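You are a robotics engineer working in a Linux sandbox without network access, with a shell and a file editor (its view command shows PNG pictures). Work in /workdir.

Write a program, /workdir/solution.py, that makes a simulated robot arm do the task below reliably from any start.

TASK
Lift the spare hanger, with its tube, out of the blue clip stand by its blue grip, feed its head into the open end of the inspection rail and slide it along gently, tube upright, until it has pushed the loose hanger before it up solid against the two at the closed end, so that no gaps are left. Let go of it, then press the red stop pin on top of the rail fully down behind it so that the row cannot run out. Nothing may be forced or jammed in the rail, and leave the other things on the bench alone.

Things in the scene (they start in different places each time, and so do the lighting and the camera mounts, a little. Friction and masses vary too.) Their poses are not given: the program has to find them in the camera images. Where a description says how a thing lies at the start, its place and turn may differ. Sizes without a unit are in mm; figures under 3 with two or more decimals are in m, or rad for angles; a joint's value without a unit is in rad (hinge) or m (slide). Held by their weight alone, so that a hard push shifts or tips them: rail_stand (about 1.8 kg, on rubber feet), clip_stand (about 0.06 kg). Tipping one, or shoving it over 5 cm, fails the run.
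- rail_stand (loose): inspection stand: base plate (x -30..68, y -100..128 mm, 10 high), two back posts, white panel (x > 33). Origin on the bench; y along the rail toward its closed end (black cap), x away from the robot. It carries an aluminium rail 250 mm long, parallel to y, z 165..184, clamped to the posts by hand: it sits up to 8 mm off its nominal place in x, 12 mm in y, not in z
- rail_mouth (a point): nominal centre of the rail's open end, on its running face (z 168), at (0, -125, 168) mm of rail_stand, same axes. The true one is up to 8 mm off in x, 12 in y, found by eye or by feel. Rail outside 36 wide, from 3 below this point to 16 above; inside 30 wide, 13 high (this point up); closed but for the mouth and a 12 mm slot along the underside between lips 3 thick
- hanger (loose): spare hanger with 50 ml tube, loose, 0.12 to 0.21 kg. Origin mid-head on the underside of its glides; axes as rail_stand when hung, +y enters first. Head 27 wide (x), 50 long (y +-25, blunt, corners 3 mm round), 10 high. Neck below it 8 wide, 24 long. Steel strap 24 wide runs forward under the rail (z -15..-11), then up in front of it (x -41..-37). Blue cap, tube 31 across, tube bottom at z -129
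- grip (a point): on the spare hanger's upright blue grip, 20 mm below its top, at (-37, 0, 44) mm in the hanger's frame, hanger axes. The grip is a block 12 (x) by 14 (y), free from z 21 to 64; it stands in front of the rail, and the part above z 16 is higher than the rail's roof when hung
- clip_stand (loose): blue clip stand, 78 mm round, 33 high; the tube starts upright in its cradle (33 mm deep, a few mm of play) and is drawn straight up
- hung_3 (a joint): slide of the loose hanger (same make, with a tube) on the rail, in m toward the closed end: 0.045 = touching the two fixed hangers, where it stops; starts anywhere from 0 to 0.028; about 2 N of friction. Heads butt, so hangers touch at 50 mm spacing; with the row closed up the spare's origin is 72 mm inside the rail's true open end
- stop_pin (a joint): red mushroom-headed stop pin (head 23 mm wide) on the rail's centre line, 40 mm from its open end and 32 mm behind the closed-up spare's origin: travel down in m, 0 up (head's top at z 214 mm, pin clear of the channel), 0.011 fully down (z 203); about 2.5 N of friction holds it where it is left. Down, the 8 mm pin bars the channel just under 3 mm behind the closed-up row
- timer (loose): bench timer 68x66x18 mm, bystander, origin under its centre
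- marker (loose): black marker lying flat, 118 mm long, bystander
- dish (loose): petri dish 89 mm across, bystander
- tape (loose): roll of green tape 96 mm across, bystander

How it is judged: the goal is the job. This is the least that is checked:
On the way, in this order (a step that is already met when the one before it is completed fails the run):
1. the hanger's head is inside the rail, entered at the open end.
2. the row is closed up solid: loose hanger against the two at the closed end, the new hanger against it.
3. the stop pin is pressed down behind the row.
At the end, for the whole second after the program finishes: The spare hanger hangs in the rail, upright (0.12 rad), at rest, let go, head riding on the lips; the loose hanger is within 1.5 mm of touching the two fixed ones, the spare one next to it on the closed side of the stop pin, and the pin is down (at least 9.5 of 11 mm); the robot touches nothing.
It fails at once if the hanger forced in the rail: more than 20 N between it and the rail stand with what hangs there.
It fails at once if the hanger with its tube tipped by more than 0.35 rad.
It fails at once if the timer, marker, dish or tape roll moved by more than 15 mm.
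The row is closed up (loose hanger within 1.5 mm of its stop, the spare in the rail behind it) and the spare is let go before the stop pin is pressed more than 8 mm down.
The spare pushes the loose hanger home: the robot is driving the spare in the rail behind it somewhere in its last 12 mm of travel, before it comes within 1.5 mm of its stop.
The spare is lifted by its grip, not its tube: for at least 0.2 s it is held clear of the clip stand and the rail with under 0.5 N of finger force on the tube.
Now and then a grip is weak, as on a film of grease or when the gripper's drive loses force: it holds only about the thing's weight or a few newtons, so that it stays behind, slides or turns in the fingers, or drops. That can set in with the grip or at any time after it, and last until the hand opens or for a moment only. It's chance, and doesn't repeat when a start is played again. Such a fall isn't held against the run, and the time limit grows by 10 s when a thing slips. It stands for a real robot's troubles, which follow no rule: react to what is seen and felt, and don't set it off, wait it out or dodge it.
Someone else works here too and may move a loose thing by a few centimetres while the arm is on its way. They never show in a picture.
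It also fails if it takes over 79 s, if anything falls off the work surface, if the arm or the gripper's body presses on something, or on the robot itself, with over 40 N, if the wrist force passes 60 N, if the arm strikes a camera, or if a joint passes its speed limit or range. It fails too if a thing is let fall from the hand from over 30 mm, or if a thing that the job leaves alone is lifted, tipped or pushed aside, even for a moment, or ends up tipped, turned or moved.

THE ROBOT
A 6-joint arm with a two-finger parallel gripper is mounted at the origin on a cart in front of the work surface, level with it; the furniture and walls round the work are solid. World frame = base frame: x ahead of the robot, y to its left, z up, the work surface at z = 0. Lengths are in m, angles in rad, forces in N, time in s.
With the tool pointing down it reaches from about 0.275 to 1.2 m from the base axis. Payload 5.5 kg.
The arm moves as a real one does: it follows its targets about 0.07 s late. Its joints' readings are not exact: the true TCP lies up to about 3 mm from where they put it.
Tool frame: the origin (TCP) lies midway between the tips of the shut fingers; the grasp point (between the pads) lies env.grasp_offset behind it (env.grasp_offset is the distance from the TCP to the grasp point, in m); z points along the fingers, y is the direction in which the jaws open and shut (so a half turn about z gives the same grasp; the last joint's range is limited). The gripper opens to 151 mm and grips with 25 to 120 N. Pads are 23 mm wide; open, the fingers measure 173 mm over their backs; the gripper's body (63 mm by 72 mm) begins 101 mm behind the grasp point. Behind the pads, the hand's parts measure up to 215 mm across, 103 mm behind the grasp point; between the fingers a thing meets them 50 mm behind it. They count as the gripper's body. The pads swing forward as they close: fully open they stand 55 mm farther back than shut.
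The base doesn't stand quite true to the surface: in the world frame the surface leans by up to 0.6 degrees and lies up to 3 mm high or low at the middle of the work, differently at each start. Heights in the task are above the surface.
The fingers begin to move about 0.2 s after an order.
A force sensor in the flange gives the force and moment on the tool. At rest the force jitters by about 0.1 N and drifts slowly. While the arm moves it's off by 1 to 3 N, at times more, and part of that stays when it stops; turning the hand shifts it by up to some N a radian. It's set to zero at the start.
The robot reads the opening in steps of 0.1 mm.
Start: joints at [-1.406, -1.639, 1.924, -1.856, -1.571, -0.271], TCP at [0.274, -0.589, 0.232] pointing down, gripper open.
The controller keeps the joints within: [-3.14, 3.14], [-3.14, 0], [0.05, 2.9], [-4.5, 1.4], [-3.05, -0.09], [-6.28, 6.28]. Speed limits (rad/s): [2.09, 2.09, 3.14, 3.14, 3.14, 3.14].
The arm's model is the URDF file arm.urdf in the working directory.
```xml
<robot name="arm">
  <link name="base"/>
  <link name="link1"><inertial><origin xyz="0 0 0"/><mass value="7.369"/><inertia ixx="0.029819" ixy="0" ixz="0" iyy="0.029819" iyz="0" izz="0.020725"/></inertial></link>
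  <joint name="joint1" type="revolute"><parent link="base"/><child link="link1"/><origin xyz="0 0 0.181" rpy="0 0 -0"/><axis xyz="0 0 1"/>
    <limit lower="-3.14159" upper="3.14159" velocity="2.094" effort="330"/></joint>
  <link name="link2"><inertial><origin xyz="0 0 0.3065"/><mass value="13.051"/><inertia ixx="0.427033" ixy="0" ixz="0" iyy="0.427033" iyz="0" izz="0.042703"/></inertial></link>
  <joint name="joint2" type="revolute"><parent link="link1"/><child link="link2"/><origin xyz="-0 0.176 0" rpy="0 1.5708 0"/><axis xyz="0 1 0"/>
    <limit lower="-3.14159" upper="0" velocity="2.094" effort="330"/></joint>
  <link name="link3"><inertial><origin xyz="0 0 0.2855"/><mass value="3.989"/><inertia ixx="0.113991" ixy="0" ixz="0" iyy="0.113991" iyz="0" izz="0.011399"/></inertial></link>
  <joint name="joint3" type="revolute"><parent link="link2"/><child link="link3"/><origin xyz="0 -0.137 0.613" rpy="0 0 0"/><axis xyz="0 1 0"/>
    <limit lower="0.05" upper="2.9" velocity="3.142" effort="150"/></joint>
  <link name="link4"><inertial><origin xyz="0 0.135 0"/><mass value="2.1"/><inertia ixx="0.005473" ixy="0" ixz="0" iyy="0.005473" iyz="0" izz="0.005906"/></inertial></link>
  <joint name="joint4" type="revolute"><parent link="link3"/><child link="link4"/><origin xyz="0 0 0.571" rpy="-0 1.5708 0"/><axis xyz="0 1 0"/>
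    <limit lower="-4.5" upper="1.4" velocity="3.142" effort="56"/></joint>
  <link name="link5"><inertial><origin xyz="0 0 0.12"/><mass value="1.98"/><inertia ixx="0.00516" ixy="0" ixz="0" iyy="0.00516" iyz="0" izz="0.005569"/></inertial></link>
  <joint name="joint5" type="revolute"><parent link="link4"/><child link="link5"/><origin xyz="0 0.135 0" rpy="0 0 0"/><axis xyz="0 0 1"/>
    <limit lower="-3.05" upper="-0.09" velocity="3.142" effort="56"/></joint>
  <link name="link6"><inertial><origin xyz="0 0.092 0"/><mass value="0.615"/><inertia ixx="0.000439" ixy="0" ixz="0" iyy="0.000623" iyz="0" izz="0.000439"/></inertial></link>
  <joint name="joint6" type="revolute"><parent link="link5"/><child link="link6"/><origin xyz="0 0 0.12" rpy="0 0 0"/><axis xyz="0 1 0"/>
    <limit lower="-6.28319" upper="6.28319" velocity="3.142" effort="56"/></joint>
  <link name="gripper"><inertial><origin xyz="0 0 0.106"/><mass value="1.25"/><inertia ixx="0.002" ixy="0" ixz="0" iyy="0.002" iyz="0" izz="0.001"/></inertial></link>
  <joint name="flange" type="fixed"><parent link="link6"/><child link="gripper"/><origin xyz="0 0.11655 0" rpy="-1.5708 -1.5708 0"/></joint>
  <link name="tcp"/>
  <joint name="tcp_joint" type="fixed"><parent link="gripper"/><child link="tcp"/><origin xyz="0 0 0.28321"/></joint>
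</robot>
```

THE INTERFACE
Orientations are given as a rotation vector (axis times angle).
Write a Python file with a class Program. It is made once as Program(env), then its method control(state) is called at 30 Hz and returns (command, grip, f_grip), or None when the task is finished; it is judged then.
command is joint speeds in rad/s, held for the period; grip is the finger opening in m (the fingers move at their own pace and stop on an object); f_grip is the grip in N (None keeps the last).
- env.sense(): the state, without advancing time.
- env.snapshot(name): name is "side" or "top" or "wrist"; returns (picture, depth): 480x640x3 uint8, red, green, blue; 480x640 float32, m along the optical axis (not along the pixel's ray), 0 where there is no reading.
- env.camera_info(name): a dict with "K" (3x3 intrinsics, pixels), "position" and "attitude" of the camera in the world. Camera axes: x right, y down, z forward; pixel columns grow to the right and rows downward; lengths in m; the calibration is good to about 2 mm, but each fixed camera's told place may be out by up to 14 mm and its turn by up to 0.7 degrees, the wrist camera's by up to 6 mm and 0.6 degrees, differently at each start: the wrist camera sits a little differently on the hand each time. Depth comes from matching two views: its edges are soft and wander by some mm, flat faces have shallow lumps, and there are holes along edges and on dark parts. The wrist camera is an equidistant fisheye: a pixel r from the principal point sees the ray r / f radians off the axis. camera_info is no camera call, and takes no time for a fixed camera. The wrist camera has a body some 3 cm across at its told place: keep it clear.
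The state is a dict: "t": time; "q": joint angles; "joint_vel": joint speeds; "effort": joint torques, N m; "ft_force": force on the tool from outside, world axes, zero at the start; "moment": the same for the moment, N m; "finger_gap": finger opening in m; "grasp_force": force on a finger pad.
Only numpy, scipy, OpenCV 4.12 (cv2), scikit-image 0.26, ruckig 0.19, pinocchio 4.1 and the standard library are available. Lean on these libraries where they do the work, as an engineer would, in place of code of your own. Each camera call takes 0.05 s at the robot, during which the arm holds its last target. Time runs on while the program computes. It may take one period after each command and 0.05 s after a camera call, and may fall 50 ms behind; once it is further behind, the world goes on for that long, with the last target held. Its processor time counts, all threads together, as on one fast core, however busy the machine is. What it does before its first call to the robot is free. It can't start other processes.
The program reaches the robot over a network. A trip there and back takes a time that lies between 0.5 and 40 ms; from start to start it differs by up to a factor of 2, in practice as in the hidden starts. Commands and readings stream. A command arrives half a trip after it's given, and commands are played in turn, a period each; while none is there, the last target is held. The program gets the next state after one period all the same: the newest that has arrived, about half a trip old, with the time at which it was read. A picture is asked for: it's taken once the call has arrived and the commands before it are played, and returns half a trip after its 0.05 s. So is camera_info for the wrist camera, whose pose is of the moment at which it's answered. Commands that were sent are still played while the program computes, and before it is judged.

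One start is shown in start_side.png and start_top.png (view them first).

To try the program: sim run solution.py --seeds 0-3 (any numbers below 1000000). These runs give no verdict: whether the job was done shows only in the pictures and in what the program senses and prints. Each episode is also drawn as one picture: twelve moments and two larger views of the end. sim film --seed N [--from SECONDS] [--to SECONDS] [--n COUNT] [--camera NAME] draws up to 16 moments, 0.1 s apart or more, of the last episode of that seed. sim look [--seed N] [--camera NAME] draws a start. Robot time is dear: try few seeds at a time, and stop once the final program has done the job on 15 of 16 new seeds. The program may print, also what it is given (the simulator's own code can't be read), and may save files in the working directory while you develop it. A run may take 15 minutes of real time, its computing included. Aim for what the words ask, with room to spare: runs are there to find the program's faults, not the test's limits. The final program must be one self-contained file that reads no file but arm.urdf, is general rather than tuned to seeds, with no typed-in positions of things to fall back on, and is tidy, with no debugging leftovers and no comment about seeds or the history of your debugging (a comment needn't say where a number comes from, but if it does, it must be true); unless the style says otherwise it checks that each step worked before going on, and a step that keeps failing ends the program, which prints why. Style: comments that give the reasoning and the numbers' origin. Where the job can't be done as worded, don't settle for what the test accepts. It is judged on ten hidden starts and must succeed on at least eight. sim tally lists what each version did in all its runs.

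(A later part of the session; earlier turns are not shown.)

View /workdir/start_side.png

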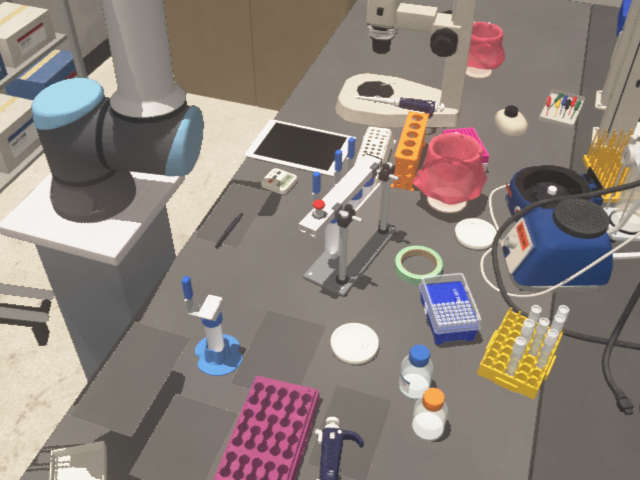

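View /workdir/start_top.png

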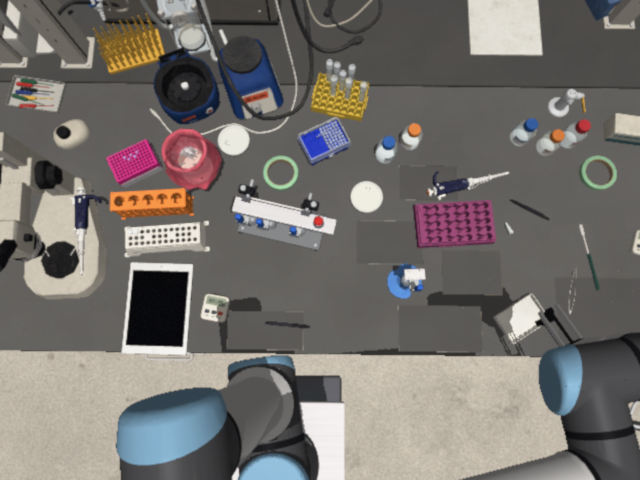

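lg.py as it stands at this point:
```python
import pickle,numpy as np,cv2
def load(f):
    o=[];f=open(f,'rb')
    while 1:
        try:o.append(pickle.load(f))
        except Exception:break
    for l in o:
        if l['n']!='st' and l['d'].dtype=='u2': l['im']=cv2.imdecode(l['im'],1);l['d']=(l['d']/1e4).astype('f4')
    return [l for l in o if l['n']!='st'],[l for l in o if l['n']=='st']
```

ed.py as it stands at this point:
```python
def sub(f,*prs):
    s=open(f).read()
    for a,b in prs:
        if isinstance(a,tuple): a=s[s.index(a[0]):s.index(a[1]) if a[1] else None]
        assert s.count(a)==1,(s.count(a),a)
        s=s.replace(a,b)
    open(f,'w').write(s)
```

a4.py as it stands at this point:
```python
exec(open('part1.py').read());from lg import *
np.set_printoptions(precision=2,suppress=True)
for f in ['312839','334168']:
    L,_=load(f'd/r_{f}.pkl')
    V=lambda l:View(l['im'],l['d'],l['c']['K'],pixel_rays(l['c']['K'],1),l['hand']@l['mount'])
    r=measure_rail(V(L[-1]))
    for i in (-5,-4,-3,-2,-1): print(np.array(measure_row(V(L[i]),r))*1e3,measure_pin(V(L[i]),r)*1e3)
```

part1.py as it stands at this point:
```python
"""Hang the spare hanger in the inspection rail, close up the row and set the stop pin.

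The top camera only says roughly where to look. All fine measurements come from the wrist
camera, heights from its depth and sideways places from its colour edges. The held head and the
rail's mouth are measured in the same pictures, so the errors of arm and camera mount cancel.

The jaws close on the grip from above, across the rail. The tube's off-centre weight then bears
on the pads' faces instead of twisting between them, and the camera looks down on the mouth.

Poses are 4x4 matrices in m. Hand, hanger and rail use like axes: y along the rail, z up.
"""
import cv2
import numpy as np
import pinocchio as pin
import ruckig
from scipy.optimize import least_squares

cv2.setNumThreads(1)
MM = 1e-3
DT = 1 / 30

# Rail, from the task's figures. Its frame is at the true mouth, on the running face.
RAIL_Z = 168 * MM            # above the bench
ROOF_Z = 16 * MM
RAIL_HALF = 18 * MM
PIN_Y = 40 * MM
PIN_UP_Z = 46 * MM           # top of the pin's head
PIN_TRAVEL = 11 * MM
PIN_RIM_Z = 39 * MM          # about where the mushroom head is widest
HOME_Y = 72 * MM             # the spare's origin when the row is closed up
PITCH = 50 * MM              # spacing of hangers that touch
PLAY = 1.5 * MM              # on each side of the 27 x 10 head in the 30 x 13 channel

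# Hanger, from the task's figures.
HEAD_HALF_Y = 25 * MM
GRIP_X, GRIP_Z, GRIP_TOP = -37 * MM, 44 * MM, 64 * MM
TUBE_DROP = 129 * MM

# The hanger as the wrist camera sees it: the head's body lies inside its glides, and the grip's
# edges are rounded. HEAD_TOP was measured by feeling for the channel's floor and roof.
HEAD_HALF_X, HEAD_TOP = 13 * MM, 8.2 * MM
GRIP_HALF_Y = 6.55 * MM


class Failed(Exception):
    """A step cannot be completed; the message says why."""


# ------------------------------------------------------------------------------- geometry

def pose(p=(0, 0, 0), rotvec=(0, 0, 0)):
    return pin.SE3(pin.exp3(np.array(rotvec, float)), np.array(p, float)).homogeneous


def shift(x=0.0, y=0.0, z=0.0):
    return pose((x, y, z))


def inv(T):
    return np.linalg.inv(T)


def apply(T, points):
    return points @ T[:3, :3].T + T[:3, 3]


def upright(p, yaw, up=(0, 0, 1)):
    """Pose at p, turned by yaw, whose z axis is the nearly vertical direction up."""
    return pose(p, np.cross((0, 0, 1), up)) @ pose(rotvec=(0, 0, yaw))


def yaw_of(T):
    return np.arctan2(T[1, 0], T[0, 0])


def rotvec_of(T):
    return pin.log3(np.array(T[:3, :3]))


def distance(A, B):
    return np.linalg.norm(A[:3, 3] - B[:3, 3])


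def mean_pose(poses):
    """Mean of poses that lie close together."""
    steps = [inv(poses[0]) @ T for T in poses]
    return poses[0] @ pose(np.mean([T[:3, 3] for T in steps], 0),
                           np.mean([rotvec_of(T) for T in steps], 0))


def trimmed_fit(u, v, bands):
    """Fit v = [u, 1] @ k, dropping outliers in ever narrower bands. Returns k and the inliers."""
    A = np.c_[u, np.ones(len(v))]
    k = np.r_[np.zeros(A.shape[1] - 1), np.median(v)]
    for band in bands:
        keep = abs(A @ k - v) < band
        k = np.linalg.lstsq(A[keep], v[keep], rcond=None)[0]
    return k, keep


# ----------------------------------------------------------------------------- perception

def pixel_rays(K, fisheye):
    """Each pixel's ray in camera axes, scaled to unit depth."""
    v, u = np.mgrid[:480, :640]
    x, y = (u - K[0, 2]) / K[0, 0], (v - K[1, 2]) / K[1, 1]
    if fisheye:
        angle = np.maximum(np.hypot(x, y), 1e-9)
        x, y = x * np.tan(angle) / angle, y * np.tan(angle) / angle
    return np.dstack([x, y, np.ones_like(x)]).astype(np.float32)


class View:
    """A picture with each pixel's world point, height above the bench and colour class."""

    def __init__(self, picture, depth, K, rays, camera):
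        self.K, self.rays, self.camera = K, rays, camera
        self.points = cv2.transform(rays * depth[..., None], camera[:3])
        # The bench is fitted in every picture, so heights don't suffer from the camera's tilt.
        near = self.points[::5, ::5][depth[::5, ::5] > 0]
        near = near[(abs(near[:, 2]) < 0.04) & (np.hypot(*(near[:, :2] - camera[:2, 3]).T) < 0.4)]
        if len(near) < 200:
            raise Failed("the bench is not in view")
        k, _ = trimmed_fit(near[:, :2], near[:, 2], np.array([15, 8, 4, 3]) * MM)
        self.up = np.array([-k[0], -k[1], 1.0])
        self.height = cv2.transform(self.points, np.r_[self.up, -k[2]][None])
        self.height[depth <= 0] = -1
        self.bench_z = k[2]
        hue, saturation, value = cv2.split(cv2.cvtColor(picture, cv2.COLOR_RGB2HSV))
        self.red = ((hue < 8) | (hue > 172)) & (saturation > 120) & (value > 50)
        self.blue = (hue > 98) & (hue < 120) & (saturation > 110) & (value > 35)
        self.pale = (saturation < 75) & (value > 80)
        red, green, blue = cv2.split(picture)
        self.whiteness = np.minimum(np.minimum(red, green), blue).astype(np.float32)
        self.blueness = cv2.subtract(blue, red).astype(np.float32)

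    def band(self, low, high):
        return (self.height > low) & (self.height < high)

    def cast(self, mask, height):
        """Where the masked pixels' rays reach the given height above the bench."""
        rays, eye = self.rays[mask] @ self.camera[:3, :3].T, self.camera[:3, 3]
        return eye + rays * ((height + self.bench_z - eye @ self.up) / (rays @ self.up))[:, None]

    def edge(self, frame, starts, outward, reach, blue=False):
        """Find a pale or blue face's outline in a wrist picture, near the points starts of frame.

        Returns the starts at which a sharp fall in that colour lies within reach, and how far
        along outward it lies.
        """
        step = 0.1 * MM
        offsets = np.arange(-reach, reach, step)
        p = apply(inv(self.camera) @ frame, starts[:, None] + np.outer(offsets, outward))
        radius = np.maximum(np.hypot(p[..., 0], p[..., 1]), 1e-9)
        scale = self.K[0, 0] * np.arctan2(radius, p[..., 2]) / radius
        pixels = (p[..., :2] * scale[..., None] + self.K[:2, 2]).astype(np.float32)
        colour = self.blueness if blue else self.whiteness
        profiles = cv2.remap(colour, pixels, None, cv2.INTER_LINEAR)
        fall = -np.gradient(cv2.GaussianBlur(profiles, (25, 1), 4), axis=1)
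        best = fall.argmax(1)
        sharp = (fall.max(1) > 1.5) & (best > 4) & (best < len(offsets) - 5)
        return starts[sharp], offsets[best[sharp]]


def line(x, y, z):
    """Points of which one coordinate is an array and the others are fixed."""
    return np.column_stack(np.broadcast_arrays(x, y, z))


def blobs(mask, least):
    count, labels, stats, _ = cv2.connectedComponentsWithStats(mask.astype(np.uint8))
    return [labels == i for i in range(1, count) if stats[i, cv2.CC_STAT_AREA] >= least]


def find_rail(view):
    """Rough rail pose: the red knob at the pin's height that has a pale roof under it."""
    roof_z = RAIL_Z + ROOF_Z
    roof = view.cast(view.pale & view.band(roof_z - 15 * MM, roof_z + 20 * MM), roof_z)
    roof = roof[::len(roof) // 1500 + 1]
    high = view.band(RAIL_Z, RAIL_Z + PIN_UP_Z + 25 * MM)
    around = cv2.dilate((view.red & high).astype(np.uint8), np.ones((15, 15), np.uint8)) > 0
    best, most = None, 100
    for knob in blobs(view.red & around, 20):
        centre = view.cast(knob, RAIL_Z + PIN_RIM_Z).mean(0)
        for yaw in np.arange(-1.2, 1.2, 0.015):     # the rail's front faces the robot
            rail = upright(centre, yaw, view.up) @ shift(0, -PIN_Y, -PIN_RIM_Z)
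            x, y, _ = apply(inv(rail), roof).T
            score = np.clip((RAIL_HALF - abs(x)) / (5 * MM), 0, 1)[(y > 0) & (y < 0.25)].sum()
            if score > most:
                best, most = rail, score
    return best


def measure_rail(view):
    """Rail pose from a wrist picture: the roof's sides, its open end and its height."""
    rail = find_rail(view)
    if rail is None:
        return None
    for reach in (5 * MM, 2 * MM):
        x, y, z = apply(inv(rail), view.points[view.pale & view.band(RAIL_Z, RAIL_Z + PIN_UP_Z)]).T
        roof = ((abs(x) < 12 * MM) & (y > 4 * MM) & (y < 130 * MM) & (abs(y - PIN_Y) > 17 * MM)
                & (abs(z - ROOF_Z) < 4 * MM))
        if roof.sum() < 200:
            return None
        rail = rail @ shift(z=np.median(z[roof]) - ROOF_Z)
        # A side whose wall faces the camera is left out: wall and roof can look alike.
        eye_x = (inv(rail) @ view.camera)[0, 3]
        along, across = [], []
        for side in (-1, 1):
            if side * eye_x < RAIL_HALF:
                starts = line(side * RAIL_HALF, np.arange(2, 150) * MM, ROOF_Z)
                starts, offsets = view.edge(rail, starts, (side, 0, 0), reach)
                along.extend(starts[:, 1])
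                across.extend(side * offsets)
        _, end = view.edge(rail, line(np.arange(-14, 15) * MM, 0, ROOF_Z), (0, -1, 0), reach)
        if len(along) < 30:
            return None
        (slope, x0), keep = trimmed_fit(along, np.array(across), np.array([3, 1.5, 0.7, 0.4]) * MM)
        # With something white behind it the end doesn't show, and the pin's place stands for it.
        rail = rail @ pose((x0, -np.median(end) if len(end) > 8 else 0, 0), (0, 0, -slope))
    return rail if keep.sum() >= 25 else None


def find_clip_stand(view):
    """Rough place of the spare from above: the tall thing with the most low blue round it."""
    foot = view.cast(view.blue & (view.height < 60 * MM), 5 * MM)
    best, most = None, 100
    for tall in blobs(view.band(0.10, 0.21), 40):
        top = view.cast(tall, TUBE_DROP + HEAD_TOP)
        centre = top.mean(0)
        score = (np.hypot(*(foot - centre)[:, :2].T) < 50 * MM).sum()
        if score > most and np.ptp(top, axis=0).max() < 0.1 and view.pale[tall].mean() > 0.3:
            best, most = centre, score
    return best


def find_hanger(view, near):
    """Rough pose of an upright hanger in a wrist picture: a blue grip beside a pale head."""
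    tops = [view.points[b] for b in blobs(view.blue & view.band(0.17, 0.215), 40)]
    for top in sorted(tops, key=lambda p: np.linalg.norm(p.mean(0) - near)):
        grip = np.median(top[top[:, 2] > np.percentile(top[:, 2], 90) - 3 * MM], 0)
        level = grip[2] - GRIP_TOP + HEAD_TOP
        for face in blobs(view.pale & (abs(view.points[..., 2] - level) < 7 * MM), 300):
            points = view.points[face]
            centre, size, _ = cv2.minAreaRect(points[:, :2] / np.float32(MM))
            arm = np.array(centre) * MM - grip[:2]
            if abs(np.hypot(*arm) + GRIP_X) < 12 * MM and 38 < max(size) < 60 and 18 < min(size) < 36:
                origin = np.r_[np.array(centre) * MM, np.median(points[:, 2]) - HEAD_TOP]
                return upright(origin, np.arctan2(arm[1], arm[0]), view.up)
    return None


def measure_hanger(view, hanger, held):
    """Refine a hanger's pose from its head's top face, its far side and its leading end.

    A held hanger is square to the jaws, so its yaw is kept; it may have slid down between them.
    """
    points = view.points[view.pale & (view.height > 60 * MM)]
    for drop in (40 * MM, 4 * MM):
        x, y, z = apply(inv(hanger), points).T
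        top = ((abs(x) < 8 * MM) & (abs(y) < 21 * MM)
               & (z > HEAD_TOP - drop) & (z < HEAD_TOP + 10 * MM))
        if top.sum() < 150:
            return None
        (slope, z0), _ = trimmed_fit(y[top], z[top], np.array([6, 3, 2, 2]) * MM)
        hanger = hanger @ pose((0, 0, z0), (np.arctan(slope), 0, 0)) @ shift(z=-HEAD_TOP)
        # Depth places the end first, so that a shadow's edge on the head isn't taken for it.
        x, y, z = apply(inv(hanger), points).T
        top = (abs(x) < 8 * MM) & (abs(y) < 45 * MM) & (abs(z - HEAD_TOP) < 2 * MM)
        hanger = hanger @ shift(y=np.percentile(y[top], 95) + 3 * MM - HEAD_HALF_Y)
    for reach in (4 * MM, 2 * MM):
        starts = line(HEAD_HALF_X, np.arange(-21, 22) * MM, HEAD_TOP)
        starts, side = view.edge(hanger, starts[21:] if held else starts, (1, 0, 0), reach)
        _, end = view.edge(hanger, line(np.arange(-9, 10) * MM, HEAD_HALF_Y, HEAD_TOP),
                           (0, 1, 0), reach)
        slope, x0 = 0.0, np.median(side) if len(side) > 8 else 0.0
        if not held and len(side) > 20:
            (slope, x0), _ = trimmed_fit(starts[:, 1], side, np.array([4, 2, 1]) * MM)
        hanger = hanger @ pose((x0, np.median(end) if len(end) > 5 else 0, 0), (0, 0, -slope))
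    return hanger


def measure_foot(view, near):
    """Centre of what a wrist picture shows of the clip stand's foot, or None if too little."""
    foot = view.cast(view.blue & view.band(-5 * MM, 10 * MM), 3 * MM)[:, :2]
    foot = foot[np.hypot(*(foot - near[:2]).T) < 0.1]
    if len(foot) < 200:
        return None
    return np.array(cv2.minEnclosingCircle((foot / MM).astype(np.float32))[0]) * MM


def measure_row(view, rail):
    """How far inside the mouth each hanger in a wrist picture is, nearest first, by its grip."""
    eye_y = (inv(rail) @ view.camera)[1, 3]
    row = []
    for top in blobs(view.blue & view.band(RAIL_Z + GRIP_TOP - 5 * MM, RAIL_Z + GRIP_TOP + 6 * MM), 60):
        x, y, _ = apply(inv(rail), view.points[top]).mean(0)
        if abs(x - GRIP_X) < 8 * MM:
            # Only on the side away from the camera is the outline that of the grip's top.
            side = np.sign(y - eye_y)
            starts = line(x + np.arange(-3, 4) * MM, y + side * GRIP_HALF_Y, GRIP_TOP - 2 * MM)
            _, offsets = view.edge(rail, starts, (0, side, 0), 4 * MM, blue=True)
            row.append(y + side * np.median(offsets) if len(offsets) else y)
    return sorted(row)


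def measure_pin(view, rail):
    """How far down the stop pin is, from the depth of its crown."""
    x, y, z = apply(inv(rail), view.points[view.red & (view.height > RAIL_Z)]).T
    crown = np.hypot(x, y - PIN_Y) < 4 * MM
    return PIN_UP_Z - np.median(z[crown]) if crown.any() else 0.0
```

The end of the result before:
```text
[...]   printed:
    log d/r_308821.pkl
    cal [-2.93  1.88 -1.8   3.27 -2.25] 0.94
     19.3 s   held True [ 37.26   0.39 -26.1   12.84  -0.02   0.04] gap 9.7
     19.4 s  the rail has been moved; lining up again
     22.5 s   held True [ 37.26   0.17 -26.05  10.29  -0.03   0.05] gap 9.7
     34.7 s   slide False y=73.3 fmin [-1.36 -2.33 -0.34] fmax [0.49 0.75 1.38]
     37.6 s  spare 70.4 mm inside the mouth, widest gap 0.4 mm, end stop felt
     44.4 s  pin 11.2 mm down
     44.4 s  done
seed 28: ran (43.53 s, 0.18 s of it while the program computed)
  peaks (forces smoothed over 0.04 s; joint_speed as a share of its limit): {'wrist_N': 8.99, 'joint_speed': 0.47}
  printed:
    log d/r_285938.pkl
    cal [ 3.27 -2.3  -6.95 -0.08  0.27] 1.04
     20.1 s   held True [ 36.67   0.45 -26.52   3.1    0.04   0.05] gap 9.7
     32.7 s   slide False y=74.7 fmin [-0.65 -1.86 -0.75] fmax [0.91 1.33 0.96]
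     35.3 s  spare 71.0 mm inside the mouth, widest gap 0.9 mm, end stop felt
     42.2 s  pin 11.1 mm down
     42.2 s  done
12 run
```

```bash
cd /workdir; cat > b1.py <<'E'
exec(open('part1.py').read());from lg import *
np.set_printoptions(precision=2,suppress=True,linewidth=170)
V=lambda l:View(l['im'],l['d'],l['c']['K'],pixel_rays(l['c']['K'],1),l['hand']@l['mount'])
o=[];o2=[]
for f in '315810 287714 303731 324535 338150 329352 303544 312366 316815 300374 308821 285938'.split():
    L,T=load(f'd/r_{f}.pkl');hands=[l['hand'] for l in L[1:5]];vs=[V(l) for l in L[1:5]];R=[measure_rail(v) for v in vs];sights=[inv(h)@r for h,r in zip(hands,R)]
    def scatter(k):
        rails = [H @ pose((*k[:2], 0), k[2:5]) @ S for H, S in zip(hands, sights)]
        errors = inv(mean_pose(rails)) @ np.array(rails)
        return np.ravel([(E[:3, 3], rotvec_of(E) * (0.3, 0.3, 0.05)) for E in errors]) / MM
    fit=least_squares(scatter,np.zeros(5),x_scale=MM);e=fit.fun.reshape(4,6)
    print(f,'x',e[:,0],'y',e[:,1],'z',e[:,2],'yaw',e[:,5],'pin-y',np.array([(inv(r)@find_rail(v))[1,3] for r,v in zip(R,vs)])*1e3)
    r=measure_rail(V(L[-5]));print('    row',np.array(measure_row(V(L[-6]),r))*1e3,np.array(measure_row(V(L[-5]),r))[:2]*1e3,np.array(measure_row(V(L[-1]),measure_rail(V(L[-1]))))[:2]*1e3)
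    if f in('308821','285938','312366'):o.append(np.hstack([l['im'][:360,80:560,::-1] for l in L[1:5]]))
cv2.imwrite('m.png',np.vstack(o))
E
python3 b1.py
```

View /workdir/m.png

```text
315810 x [-0.03 -0.03  0.05  0.01] y [ 0.02 -0.03 -0.08  0.09] z [-0.26  0.09  0.14  0.03] yaw [-0.01 -0.01  0.03 -0.01] pin-y [-0.2  -0.29 -0.6  -0.3 ]
    row [ 71.92 121.31 171.01 220.98] [ 71.5  121.41] [ 71.47 121.11]
287714 x [ 0.05 -0.18  0.05  0.08] y [ 0.18  0.1  -0.55  0.27] z [-0.13  0.09  0.11 -0.07] yaw [ 0.13 -0.41  0.16  0.11] pin-y [-0.28 -0.06  0.   -0.3 ]
    row [ 71.33 121.05 170.82 220.74] [ 72.35 121.15] [ 69.79 119.61]
303731 x [ 0.11 -0.25  0.09  0.05] y [ 0.25  0.2  -0.1  -0.35] z [-0.19  0.08  0.14 -0.03] yaw [ 0.    0.04 -0.04 -0.  ] pin-y [-0.68 -0.49 -0.4  -0.3 ]
    row [ 71.72 121.26 170.44 219.99] [ 70.93 120.85] [ 70.48 120.22]
324535 x [ 0.02 -0.03  0.01  0.01] y [ 0.04  0.03 -0.04 -0.03] z [-0.2   0.16  0.04  0.01] yaw [ 0.01 -0.03 -0.05  0.06] pin-y [ 0.01 -0.27 -0.6   0.1 ]
    row [ 70.71 121.38 171.26 221.05] [ 70.66 121.46] [ 70.78 121.55]
338150 x [-0.04  0.17 -0.08 -0.05] y [-0.17 -0.1  -0.22  0.49] z [-0.13  0.14  0.05 -0.06] yaw [ 0.07 -0.07 -0.13  0.13] pin-y [ 0.21  0.04 -0.39  0.1 ]
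    row [ 71.06 120.95 171.21 221.61] [ 71.31 121.76] [ 71.65 121.99]
329352 x [-0.02 -0.08  0.08  0.03] y [ 0.07 -0.01 -0.   -0.06] z [-0.31  0.05  0.17  0.09] yaw [ 0.12 -0.14  0.04 -0.03] pin-y [ 0.01 -0.26 -0.9  -0.3 ]
    row [ 71.05 120.89 170.78 220.81] [ 70.97 120.98] [ 70.73 120.94]
303544 x [ 0.02 -0.09  0.05  0.02] y [ 0.09  0.05  0.3  -0.45] z [-0.19  0.06  0.13 -0.  ] yaw [ 0.03 -0.05 -0.03  0.05] pin-y [-0.48 -0.38 -1.   -0.3 ]
    row [ 71.36 120.94 170.53 220.38] [ 70.8  120.59] [ 70.74 120.57]
312366 x [-0.01 -0.21  0.18  0.05] y [ 0.19  0.05  0.07 -0.31] z [-0.23  0.16  0.07  0.01] yaw [ 0.25 -0.75  0.26  0.24] pin-y [-0.2  -0.36 -0.7   0.  ]
    row [ 71.56 121.5  171.3  221.13] [ 71.13 121.15] [ 70.95 121.05]
316815 x [-0.03 -0.04  0.06  0.01] y [ 0.03 -0.02 -0.   -0.  ] z [-0.35  0.12  0.13  0.09] yaw [-0.02  0.01 -0.06  0.06] pin-y [ 0.01 -0.23 -0.6   0.2 ]
    row [ 71.67 121.29 171.16 221.37] [ 71.66 121.66] [ 72.09 121.93]
300374 x [-0.05 -0.1   0.13  0.02] y [ 0.08 -0.03  0.05 -0.11] z [-0.18 -0.    0.13  0.05] yaw [ 0.01 -0.06  0.04  0.  ] pin-y [-0.19 -0.27 -0.7  -0.3 ]
    row [ 71.82 121.14 171.15 220.93] [ 71.23 121.07] [ 70.84 121.05]
308821 x [ 0.08  0.9  -0.68 -0.3 ] y [-0.81 -0.16 -0.    0.97] z [-0.23  0.16  0.02  0.05] yaw [-0.01  0.08 -0.13  0.07] pin-y [ 0.2  -0.01 -0.59  0.  ]
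    row [ 70.96 121.31 171.58 222.05] [ 71.57 122.3 ] [ 71.39 122.15]
285938 x [ 0.09 -0.18  0.02  0.07] y [ 0.2   0.15 -0.39  0.03] z [-0.18  0.16  0.02 -0.  ] yaw [ 0.4  -1.05  0.32  0.33] pin-y [-0.19 -0.31 -0.1   0.2 ]
    row [ 71.28 122.09 171.28 221.45] [ 71.38 121.81] [ 71.54 121.81]
```

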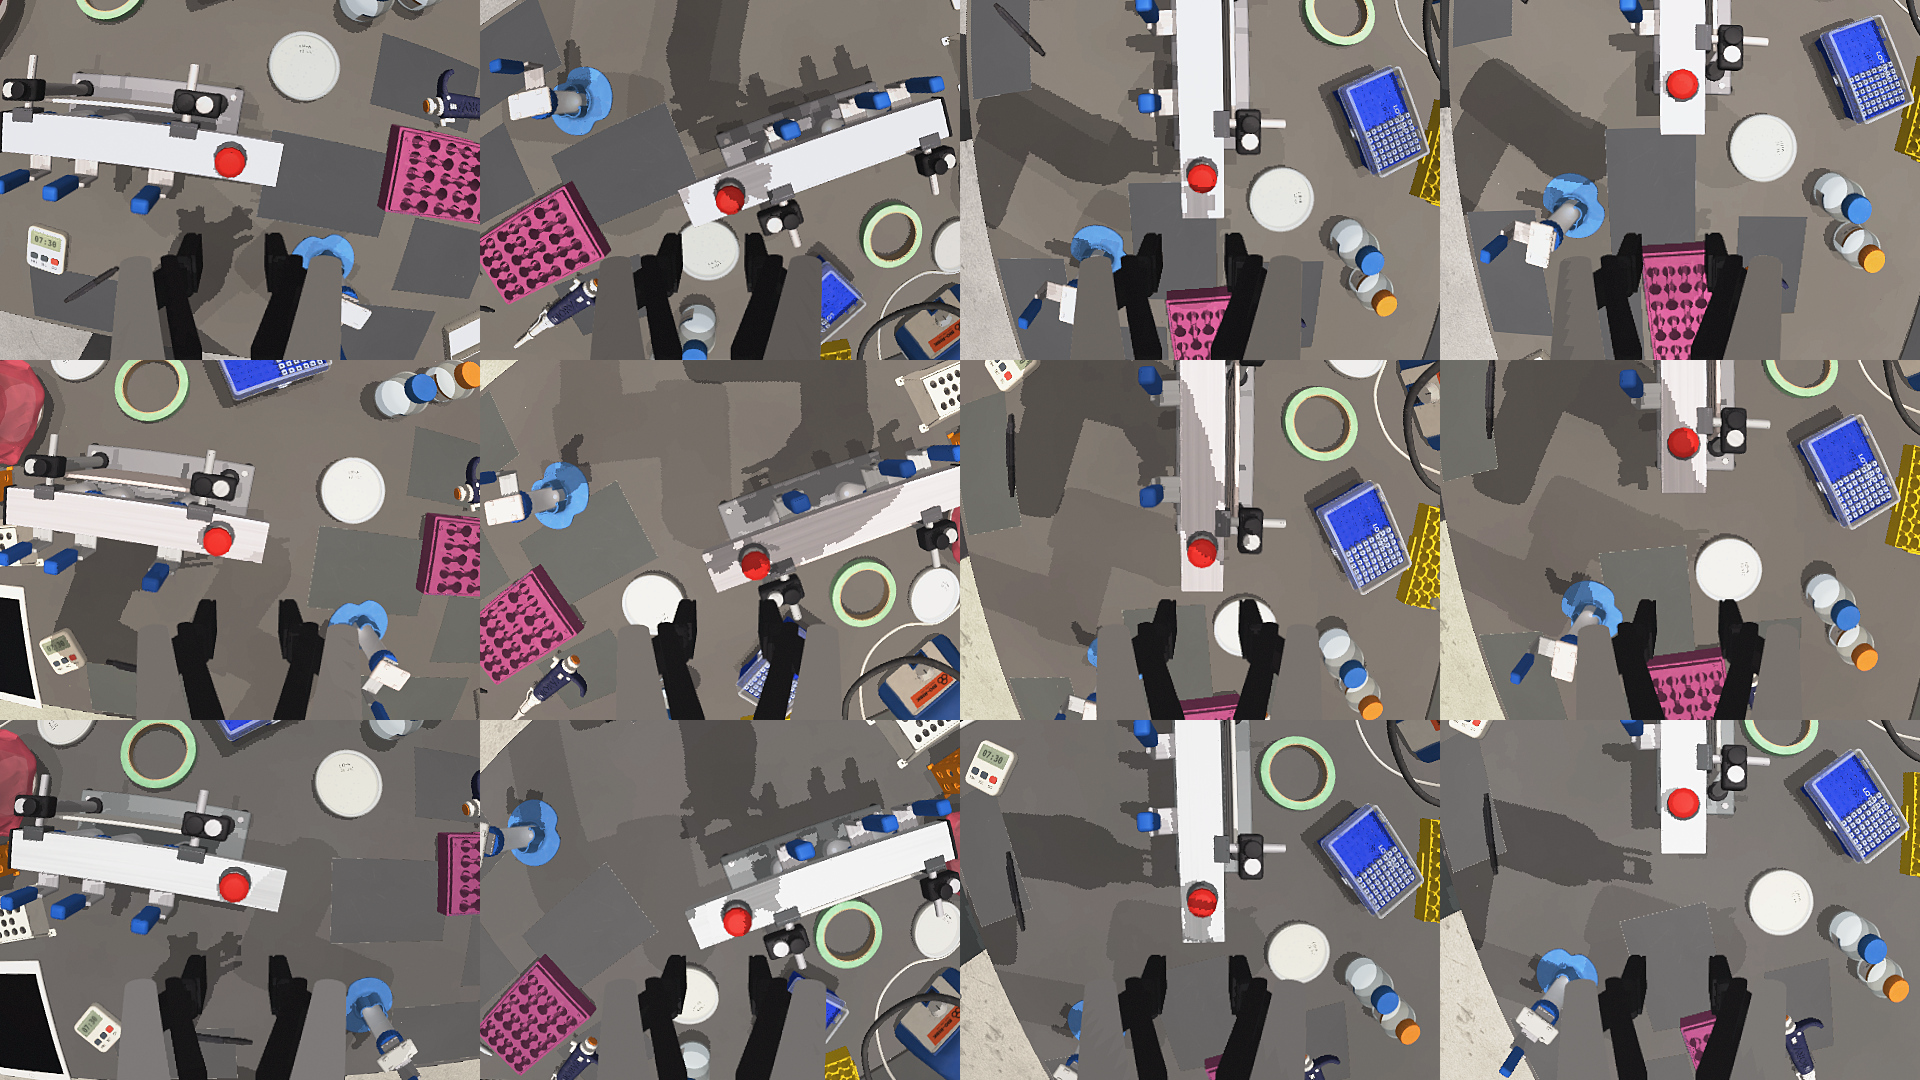

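```bash
cd /workdir; cp part1.py part1_old.py; python3 - <<'E'
from ed import sub
sub('part1.py',
('''# ----------------------------------------------------------------------------- perception''','''def consensus_line(u, v, steepest):
    """Fit v = slope * u + offset to the largest set of points within half a pixel of one line."""
    slopes = np.linspace(-steepest, steepest, 41)
    offsets = np.arange(v.min() - MM, v.max() + MM, 0.2 * MM)
    near = abs(v - slopes[:, None, None] * u - offsets[:, None]).reshape(-1, len(v)) < 0.35 * MM
    keep = near[near.sum(1).argmax()]
    return np.polyfit(u[keep], v[keep], 1), keep


# ----------------------------------------------------------------------------- perception'''),
("np.arange(2, 150) * MM","np.arange(2, 240) * MM"),
("trimmed_fit(along, np.array(across), np.array([3, 1.5, 0.7, 0.4]) * MM)","consensus_line(np.array(along), np.array(across), 0.04)"),
("trimmed_fit(starts[:, 1], side, np.array([4, 2, 1]) * MM)","consensus_line(starts[:, 1], side, 0.15)"))
E
cat > b2.py <<'E'
import part1 as N, part1_old as O
from part1 import *;from lg import *
np.set_printoptions(precision=1,suppress=True,linewidth=190)
V=lambda l:View(l['im'],l['d'],l['c']['K'],pixel_rays(l['c']['K'],1),l['hand']@l['mount'])
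for f in '315810 287714 303731 324535 338150 329352 303544 312366 316815 300374 308821 285938'.split():
    L,T=load(f'd/r_{f}.pkl');hands=[l['hand'] for l in L[1:5]];vs=[V(l) for l in L[1:5]]
    for M in (O,N):
        sights=[inv(h)@M.measure_rail(v) for h,v in zip(hands,vs)]
        def scatter(k):
            rails = [H @ pose((*k[:2], 0), k[2:5]) @ S for H, S in zip(hands, sights)]
            return np.ravel([(E[:3, 3], rotvec_of(E) * (0.3, 0.3, 0.05)) for E in inv(mean_pose(rails)) @ np.array(rails)]) / MM
        fit=least_squares(scatter,np.zeros(5),x_scale=MM)
        r=M.measure_rail(V(L[-5]));W=[l for l in L if np.linalg.norm((inv(r)@l['hand'])[:3,3]-[-.037,-.035,.028])<.005][-2:]
        E=[inv(r)@M.measure_rail(V(l)) for l in W]
        H=[M.measure_hanger(V(l),M.find_hanger(V(l),l['hand'][:3,3]),False) for l in L[5:9]]
        print(f,round(abs(fit.fun).max(),2),fit.x*1e3,[np.r_[e[:3,3],rotvec_of(e)]*1e3 for e in E],np.array([yaw_of(h) for h in H])*1e3)
E
python3 b2.py
```

```text
315810 0.26 [ 1.4 -3.1  1.3  2.3  2.8] [array([ 0. ,  0.3, -0.4, -0.4,  0.3, -1. ]), array([ 0.2,  0.3, -0.4, -0.4,  0.2, -0.9])] [108.1 109.8 114.4 115.4]
315810 0.26 [ 1.3 -3.1  1.3  2.3  2.5] [array([ 0.1,  0.3, -0.4, -0.4,  0.3, -0.6]), array([ 0.2,  0.3, -0.4, -0.4,  0.2, -0.5])] [112.7 109.7 112.8 113.9]
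287714 0.55 [ 0.   3.8  1.5 -2.1  5.2] [array([-0. ,  0.8, -0.4,  0.2,  0.2,  2.9]), array([-0.1,  0.8, -0.3,  0. ,  0.2,  2.7])] [219.9 221.6 229.1 229.2]
287714 0.47 [ 0.1  4.3  1.5 -2.1  2.8] [array([ 0. ,  0.8, -0.4,  0.2,  0.2,  3.1]), array([-0.1,  0.8, -0.3,  0. ,  0.2,  3.1])] [218.3 215.  228.7 229.7]
303731 0.35 [ 4.1  0.9 -4.9 -2.4  6.2] [array([-0.6,  0.2, -0.8, -0. ,  0.2, -2.9]), array([-0.5,  0.2, -0.8,  0. ,  0.3, -2.4])] [25.5 25.2 35.  37.6]
303731 0.37 [ 4.   0.9 -4.9 -2.4  5.3] [array([-0.8,  0.2, -0.8, -0. ,  0.2, -3.4]), array([-0.7,  0.2, -0.8,  0. ,  0.3, -3.2])] [23.4 26.4 24.4 29.7]
324535 0.2 [ 1.1  1.   7.6 -6.2  3.4] [array([-0. ,  0.4, -0.3, -0.1,  0.3,  0.1]), array([ 0. ,  0.4, -0.3,  0. ,  0.2,  1.4])] [293.2 295.7 302.9 293.2]
324535 0.2 [ 1.1  1.   7.6 -6.2  2. ] [array([-0. ,  0.4, -0.3, -0.1,  0.3,  0.4]), array([ 0.1,  0.4, -0.3,  0. ,  0.2,  1.9])] [285.9 278.3 288.2 283.3]
338150 0.49 [ 0.3 -1.   0.3  2.9  1.2] [array([ 0. ,  0.3, -0. ,  0.1,  0.2,  3.4]), array([0.1, 0.3, 0. , 0.1, 0.1, 2.6])] [-265.4 -265.7 -268.9 -270.8]
338150 0.5 [ 0.2 -1.   0.3  2.9  0.1] [array([0.3, 0.3, 0. , 0.1, 0.2, 5.6]), array([0.3, 0.3, 0. , 0.1, 0.1, 4.7])] [-264.9 -266.4 -269.6 -270.9]
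329352 0.31 [ 0.   2.5 -2.2 -2.  -6.6] [array([ 0.2, -0.2, -0.3,  0.4,  0.3, -0.3]), array([ 0.2, -0.2, -0.3, -0.1,  0.2, -0.4])] [209.6 207.4 190.7 192. ]
329352 0.31 [ 0.1  2.5 -2.2 -2.  -5.7] [array([ 0.3, -0.2, -0.3,  0.4,  0.3,  1. ]), array([ 0.3, -0.2, -0.3, -0.1,  0.2,  1. ])] [210.9 207.5 191.1 192.5]
303544 0.45 [0.1 1.8 7.2 1.  3.7] [array([-0. ,  0. , -0.6, -0.1,  0.2,  3.8]), array([-0.1,  0. , -0.6, -0.1, -0.1,  2.8])] [-252.9 -251.9 -255.5 -254.5]
303544 0.43 [0.1 1.9 7.2 1.  3.3] [array([-0.1,  0. , -0.6, -0.1,  0.2,  2.6]), array([-0.2,  0. , -0.6, -0.1, -0.1,  1.7])] [-254.2 -255.2 -259.1 -259.9]
312366 0.75 [ 5.8 -4.1 -1.2 -7.7 -0.1] [array([-0.1,  0.1, -0.3, -0. ,  0.2,  0.4]), array([-0.1,  0.1, -0.2, -0.1,  0.2,  0.5])] [-292.2 -293.3 -278.  -277.7]
312366 0.73 [ 5.8 -3.  -1.2 -7.7 -9.5] [array([-0.1,  0.1, -0.3, -0. ,  0.2,  0.5]), array([-0.1,  0.1, -0.2, -0.1,  0.2,  0.6])] [-292.2 -293.2 -278.2 -277.9]
316815 0.35 [ 5.4  3.2 -2.5 -9.4 -0.1] [array([ 0. ,  0.6, -0.2, -0.2,  0.4, -0. ]), array([-0.1,  0.6, -0.2, -0.1,  0.3, -0.1])] [246.  246.5 249.  249.6]
316815 0.35 [ 5.4  3.2 -2.5 -9.4  0.2] [array([-0. ,  0.6, -0.2, -0.2,  0.4,  0.2]), array([-0.1,  0.6, -0.2, -0.1,  0.3,  0.1])] [248.7 246.7 248.8 249.9]
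300374 0.18 [ 2.6  5.4  5.1 -6.6  7.3] [array([ -0.5,   0.4,  -0.3,  -0.5,   0.1, -36.7]), array([ -0.6,   0.4,  -0.3,  -0.7,   0.3, -36.2])] [-375.8 -370.9 -380.9 -379.6]
300374 0.27 [ 2.5  5.4  5.1 -6.6  6.3] [array([ 0.2,  0.1, -0.4, -0.5,  0.1,  5. ]), array([ 0.2,  0.2, -0.3, -0.7,  0.3,  4.2])] [-374.9 -371.6 -381.9 -379.1]
308821 0.97 [-2.9  1.9 -1.8  3.3 -2.1] [array([0.4, 0.6, 0.2, 0. , 0.4, 0.9]), array([0.3, 0.6, 0.1, 0.2, 0.5, 0.8])] [-377.4 -379.4 -379.9 -380.9]
308821 0.95 [-2.9  1.9 -1.8  3.3 -1.2] [array([0.4, 0.6, 0.2, 0. , 0.4, 0.5]), array([0.3, 0.6, 0.1, 0.2, 0.5, 0.4])] [-377.8 -379.5 -380.3 -381.3]
285938 1.05 [ 3.2 -2.3 -7.  -0.1  0.2] [array([ 0. ,  0.2, -0.2, -0.1,  0.2,  0.7]), array([ 0. ,  0.2, -0.2, -0.1, -0. ,  0.3])] [621.1 619.  619.9 620.4]
285938 0.29 [ 3.3 -2.1 -7.  -0.1 -0.2] [array([-0. ,  0.2, -0.2, -0.1,  0.2,  0.5]), array([ 0. ,  0.2, -0.2, -0.1, -0. ,  0. ])] [618.  611.5 619.9 620.1]
```

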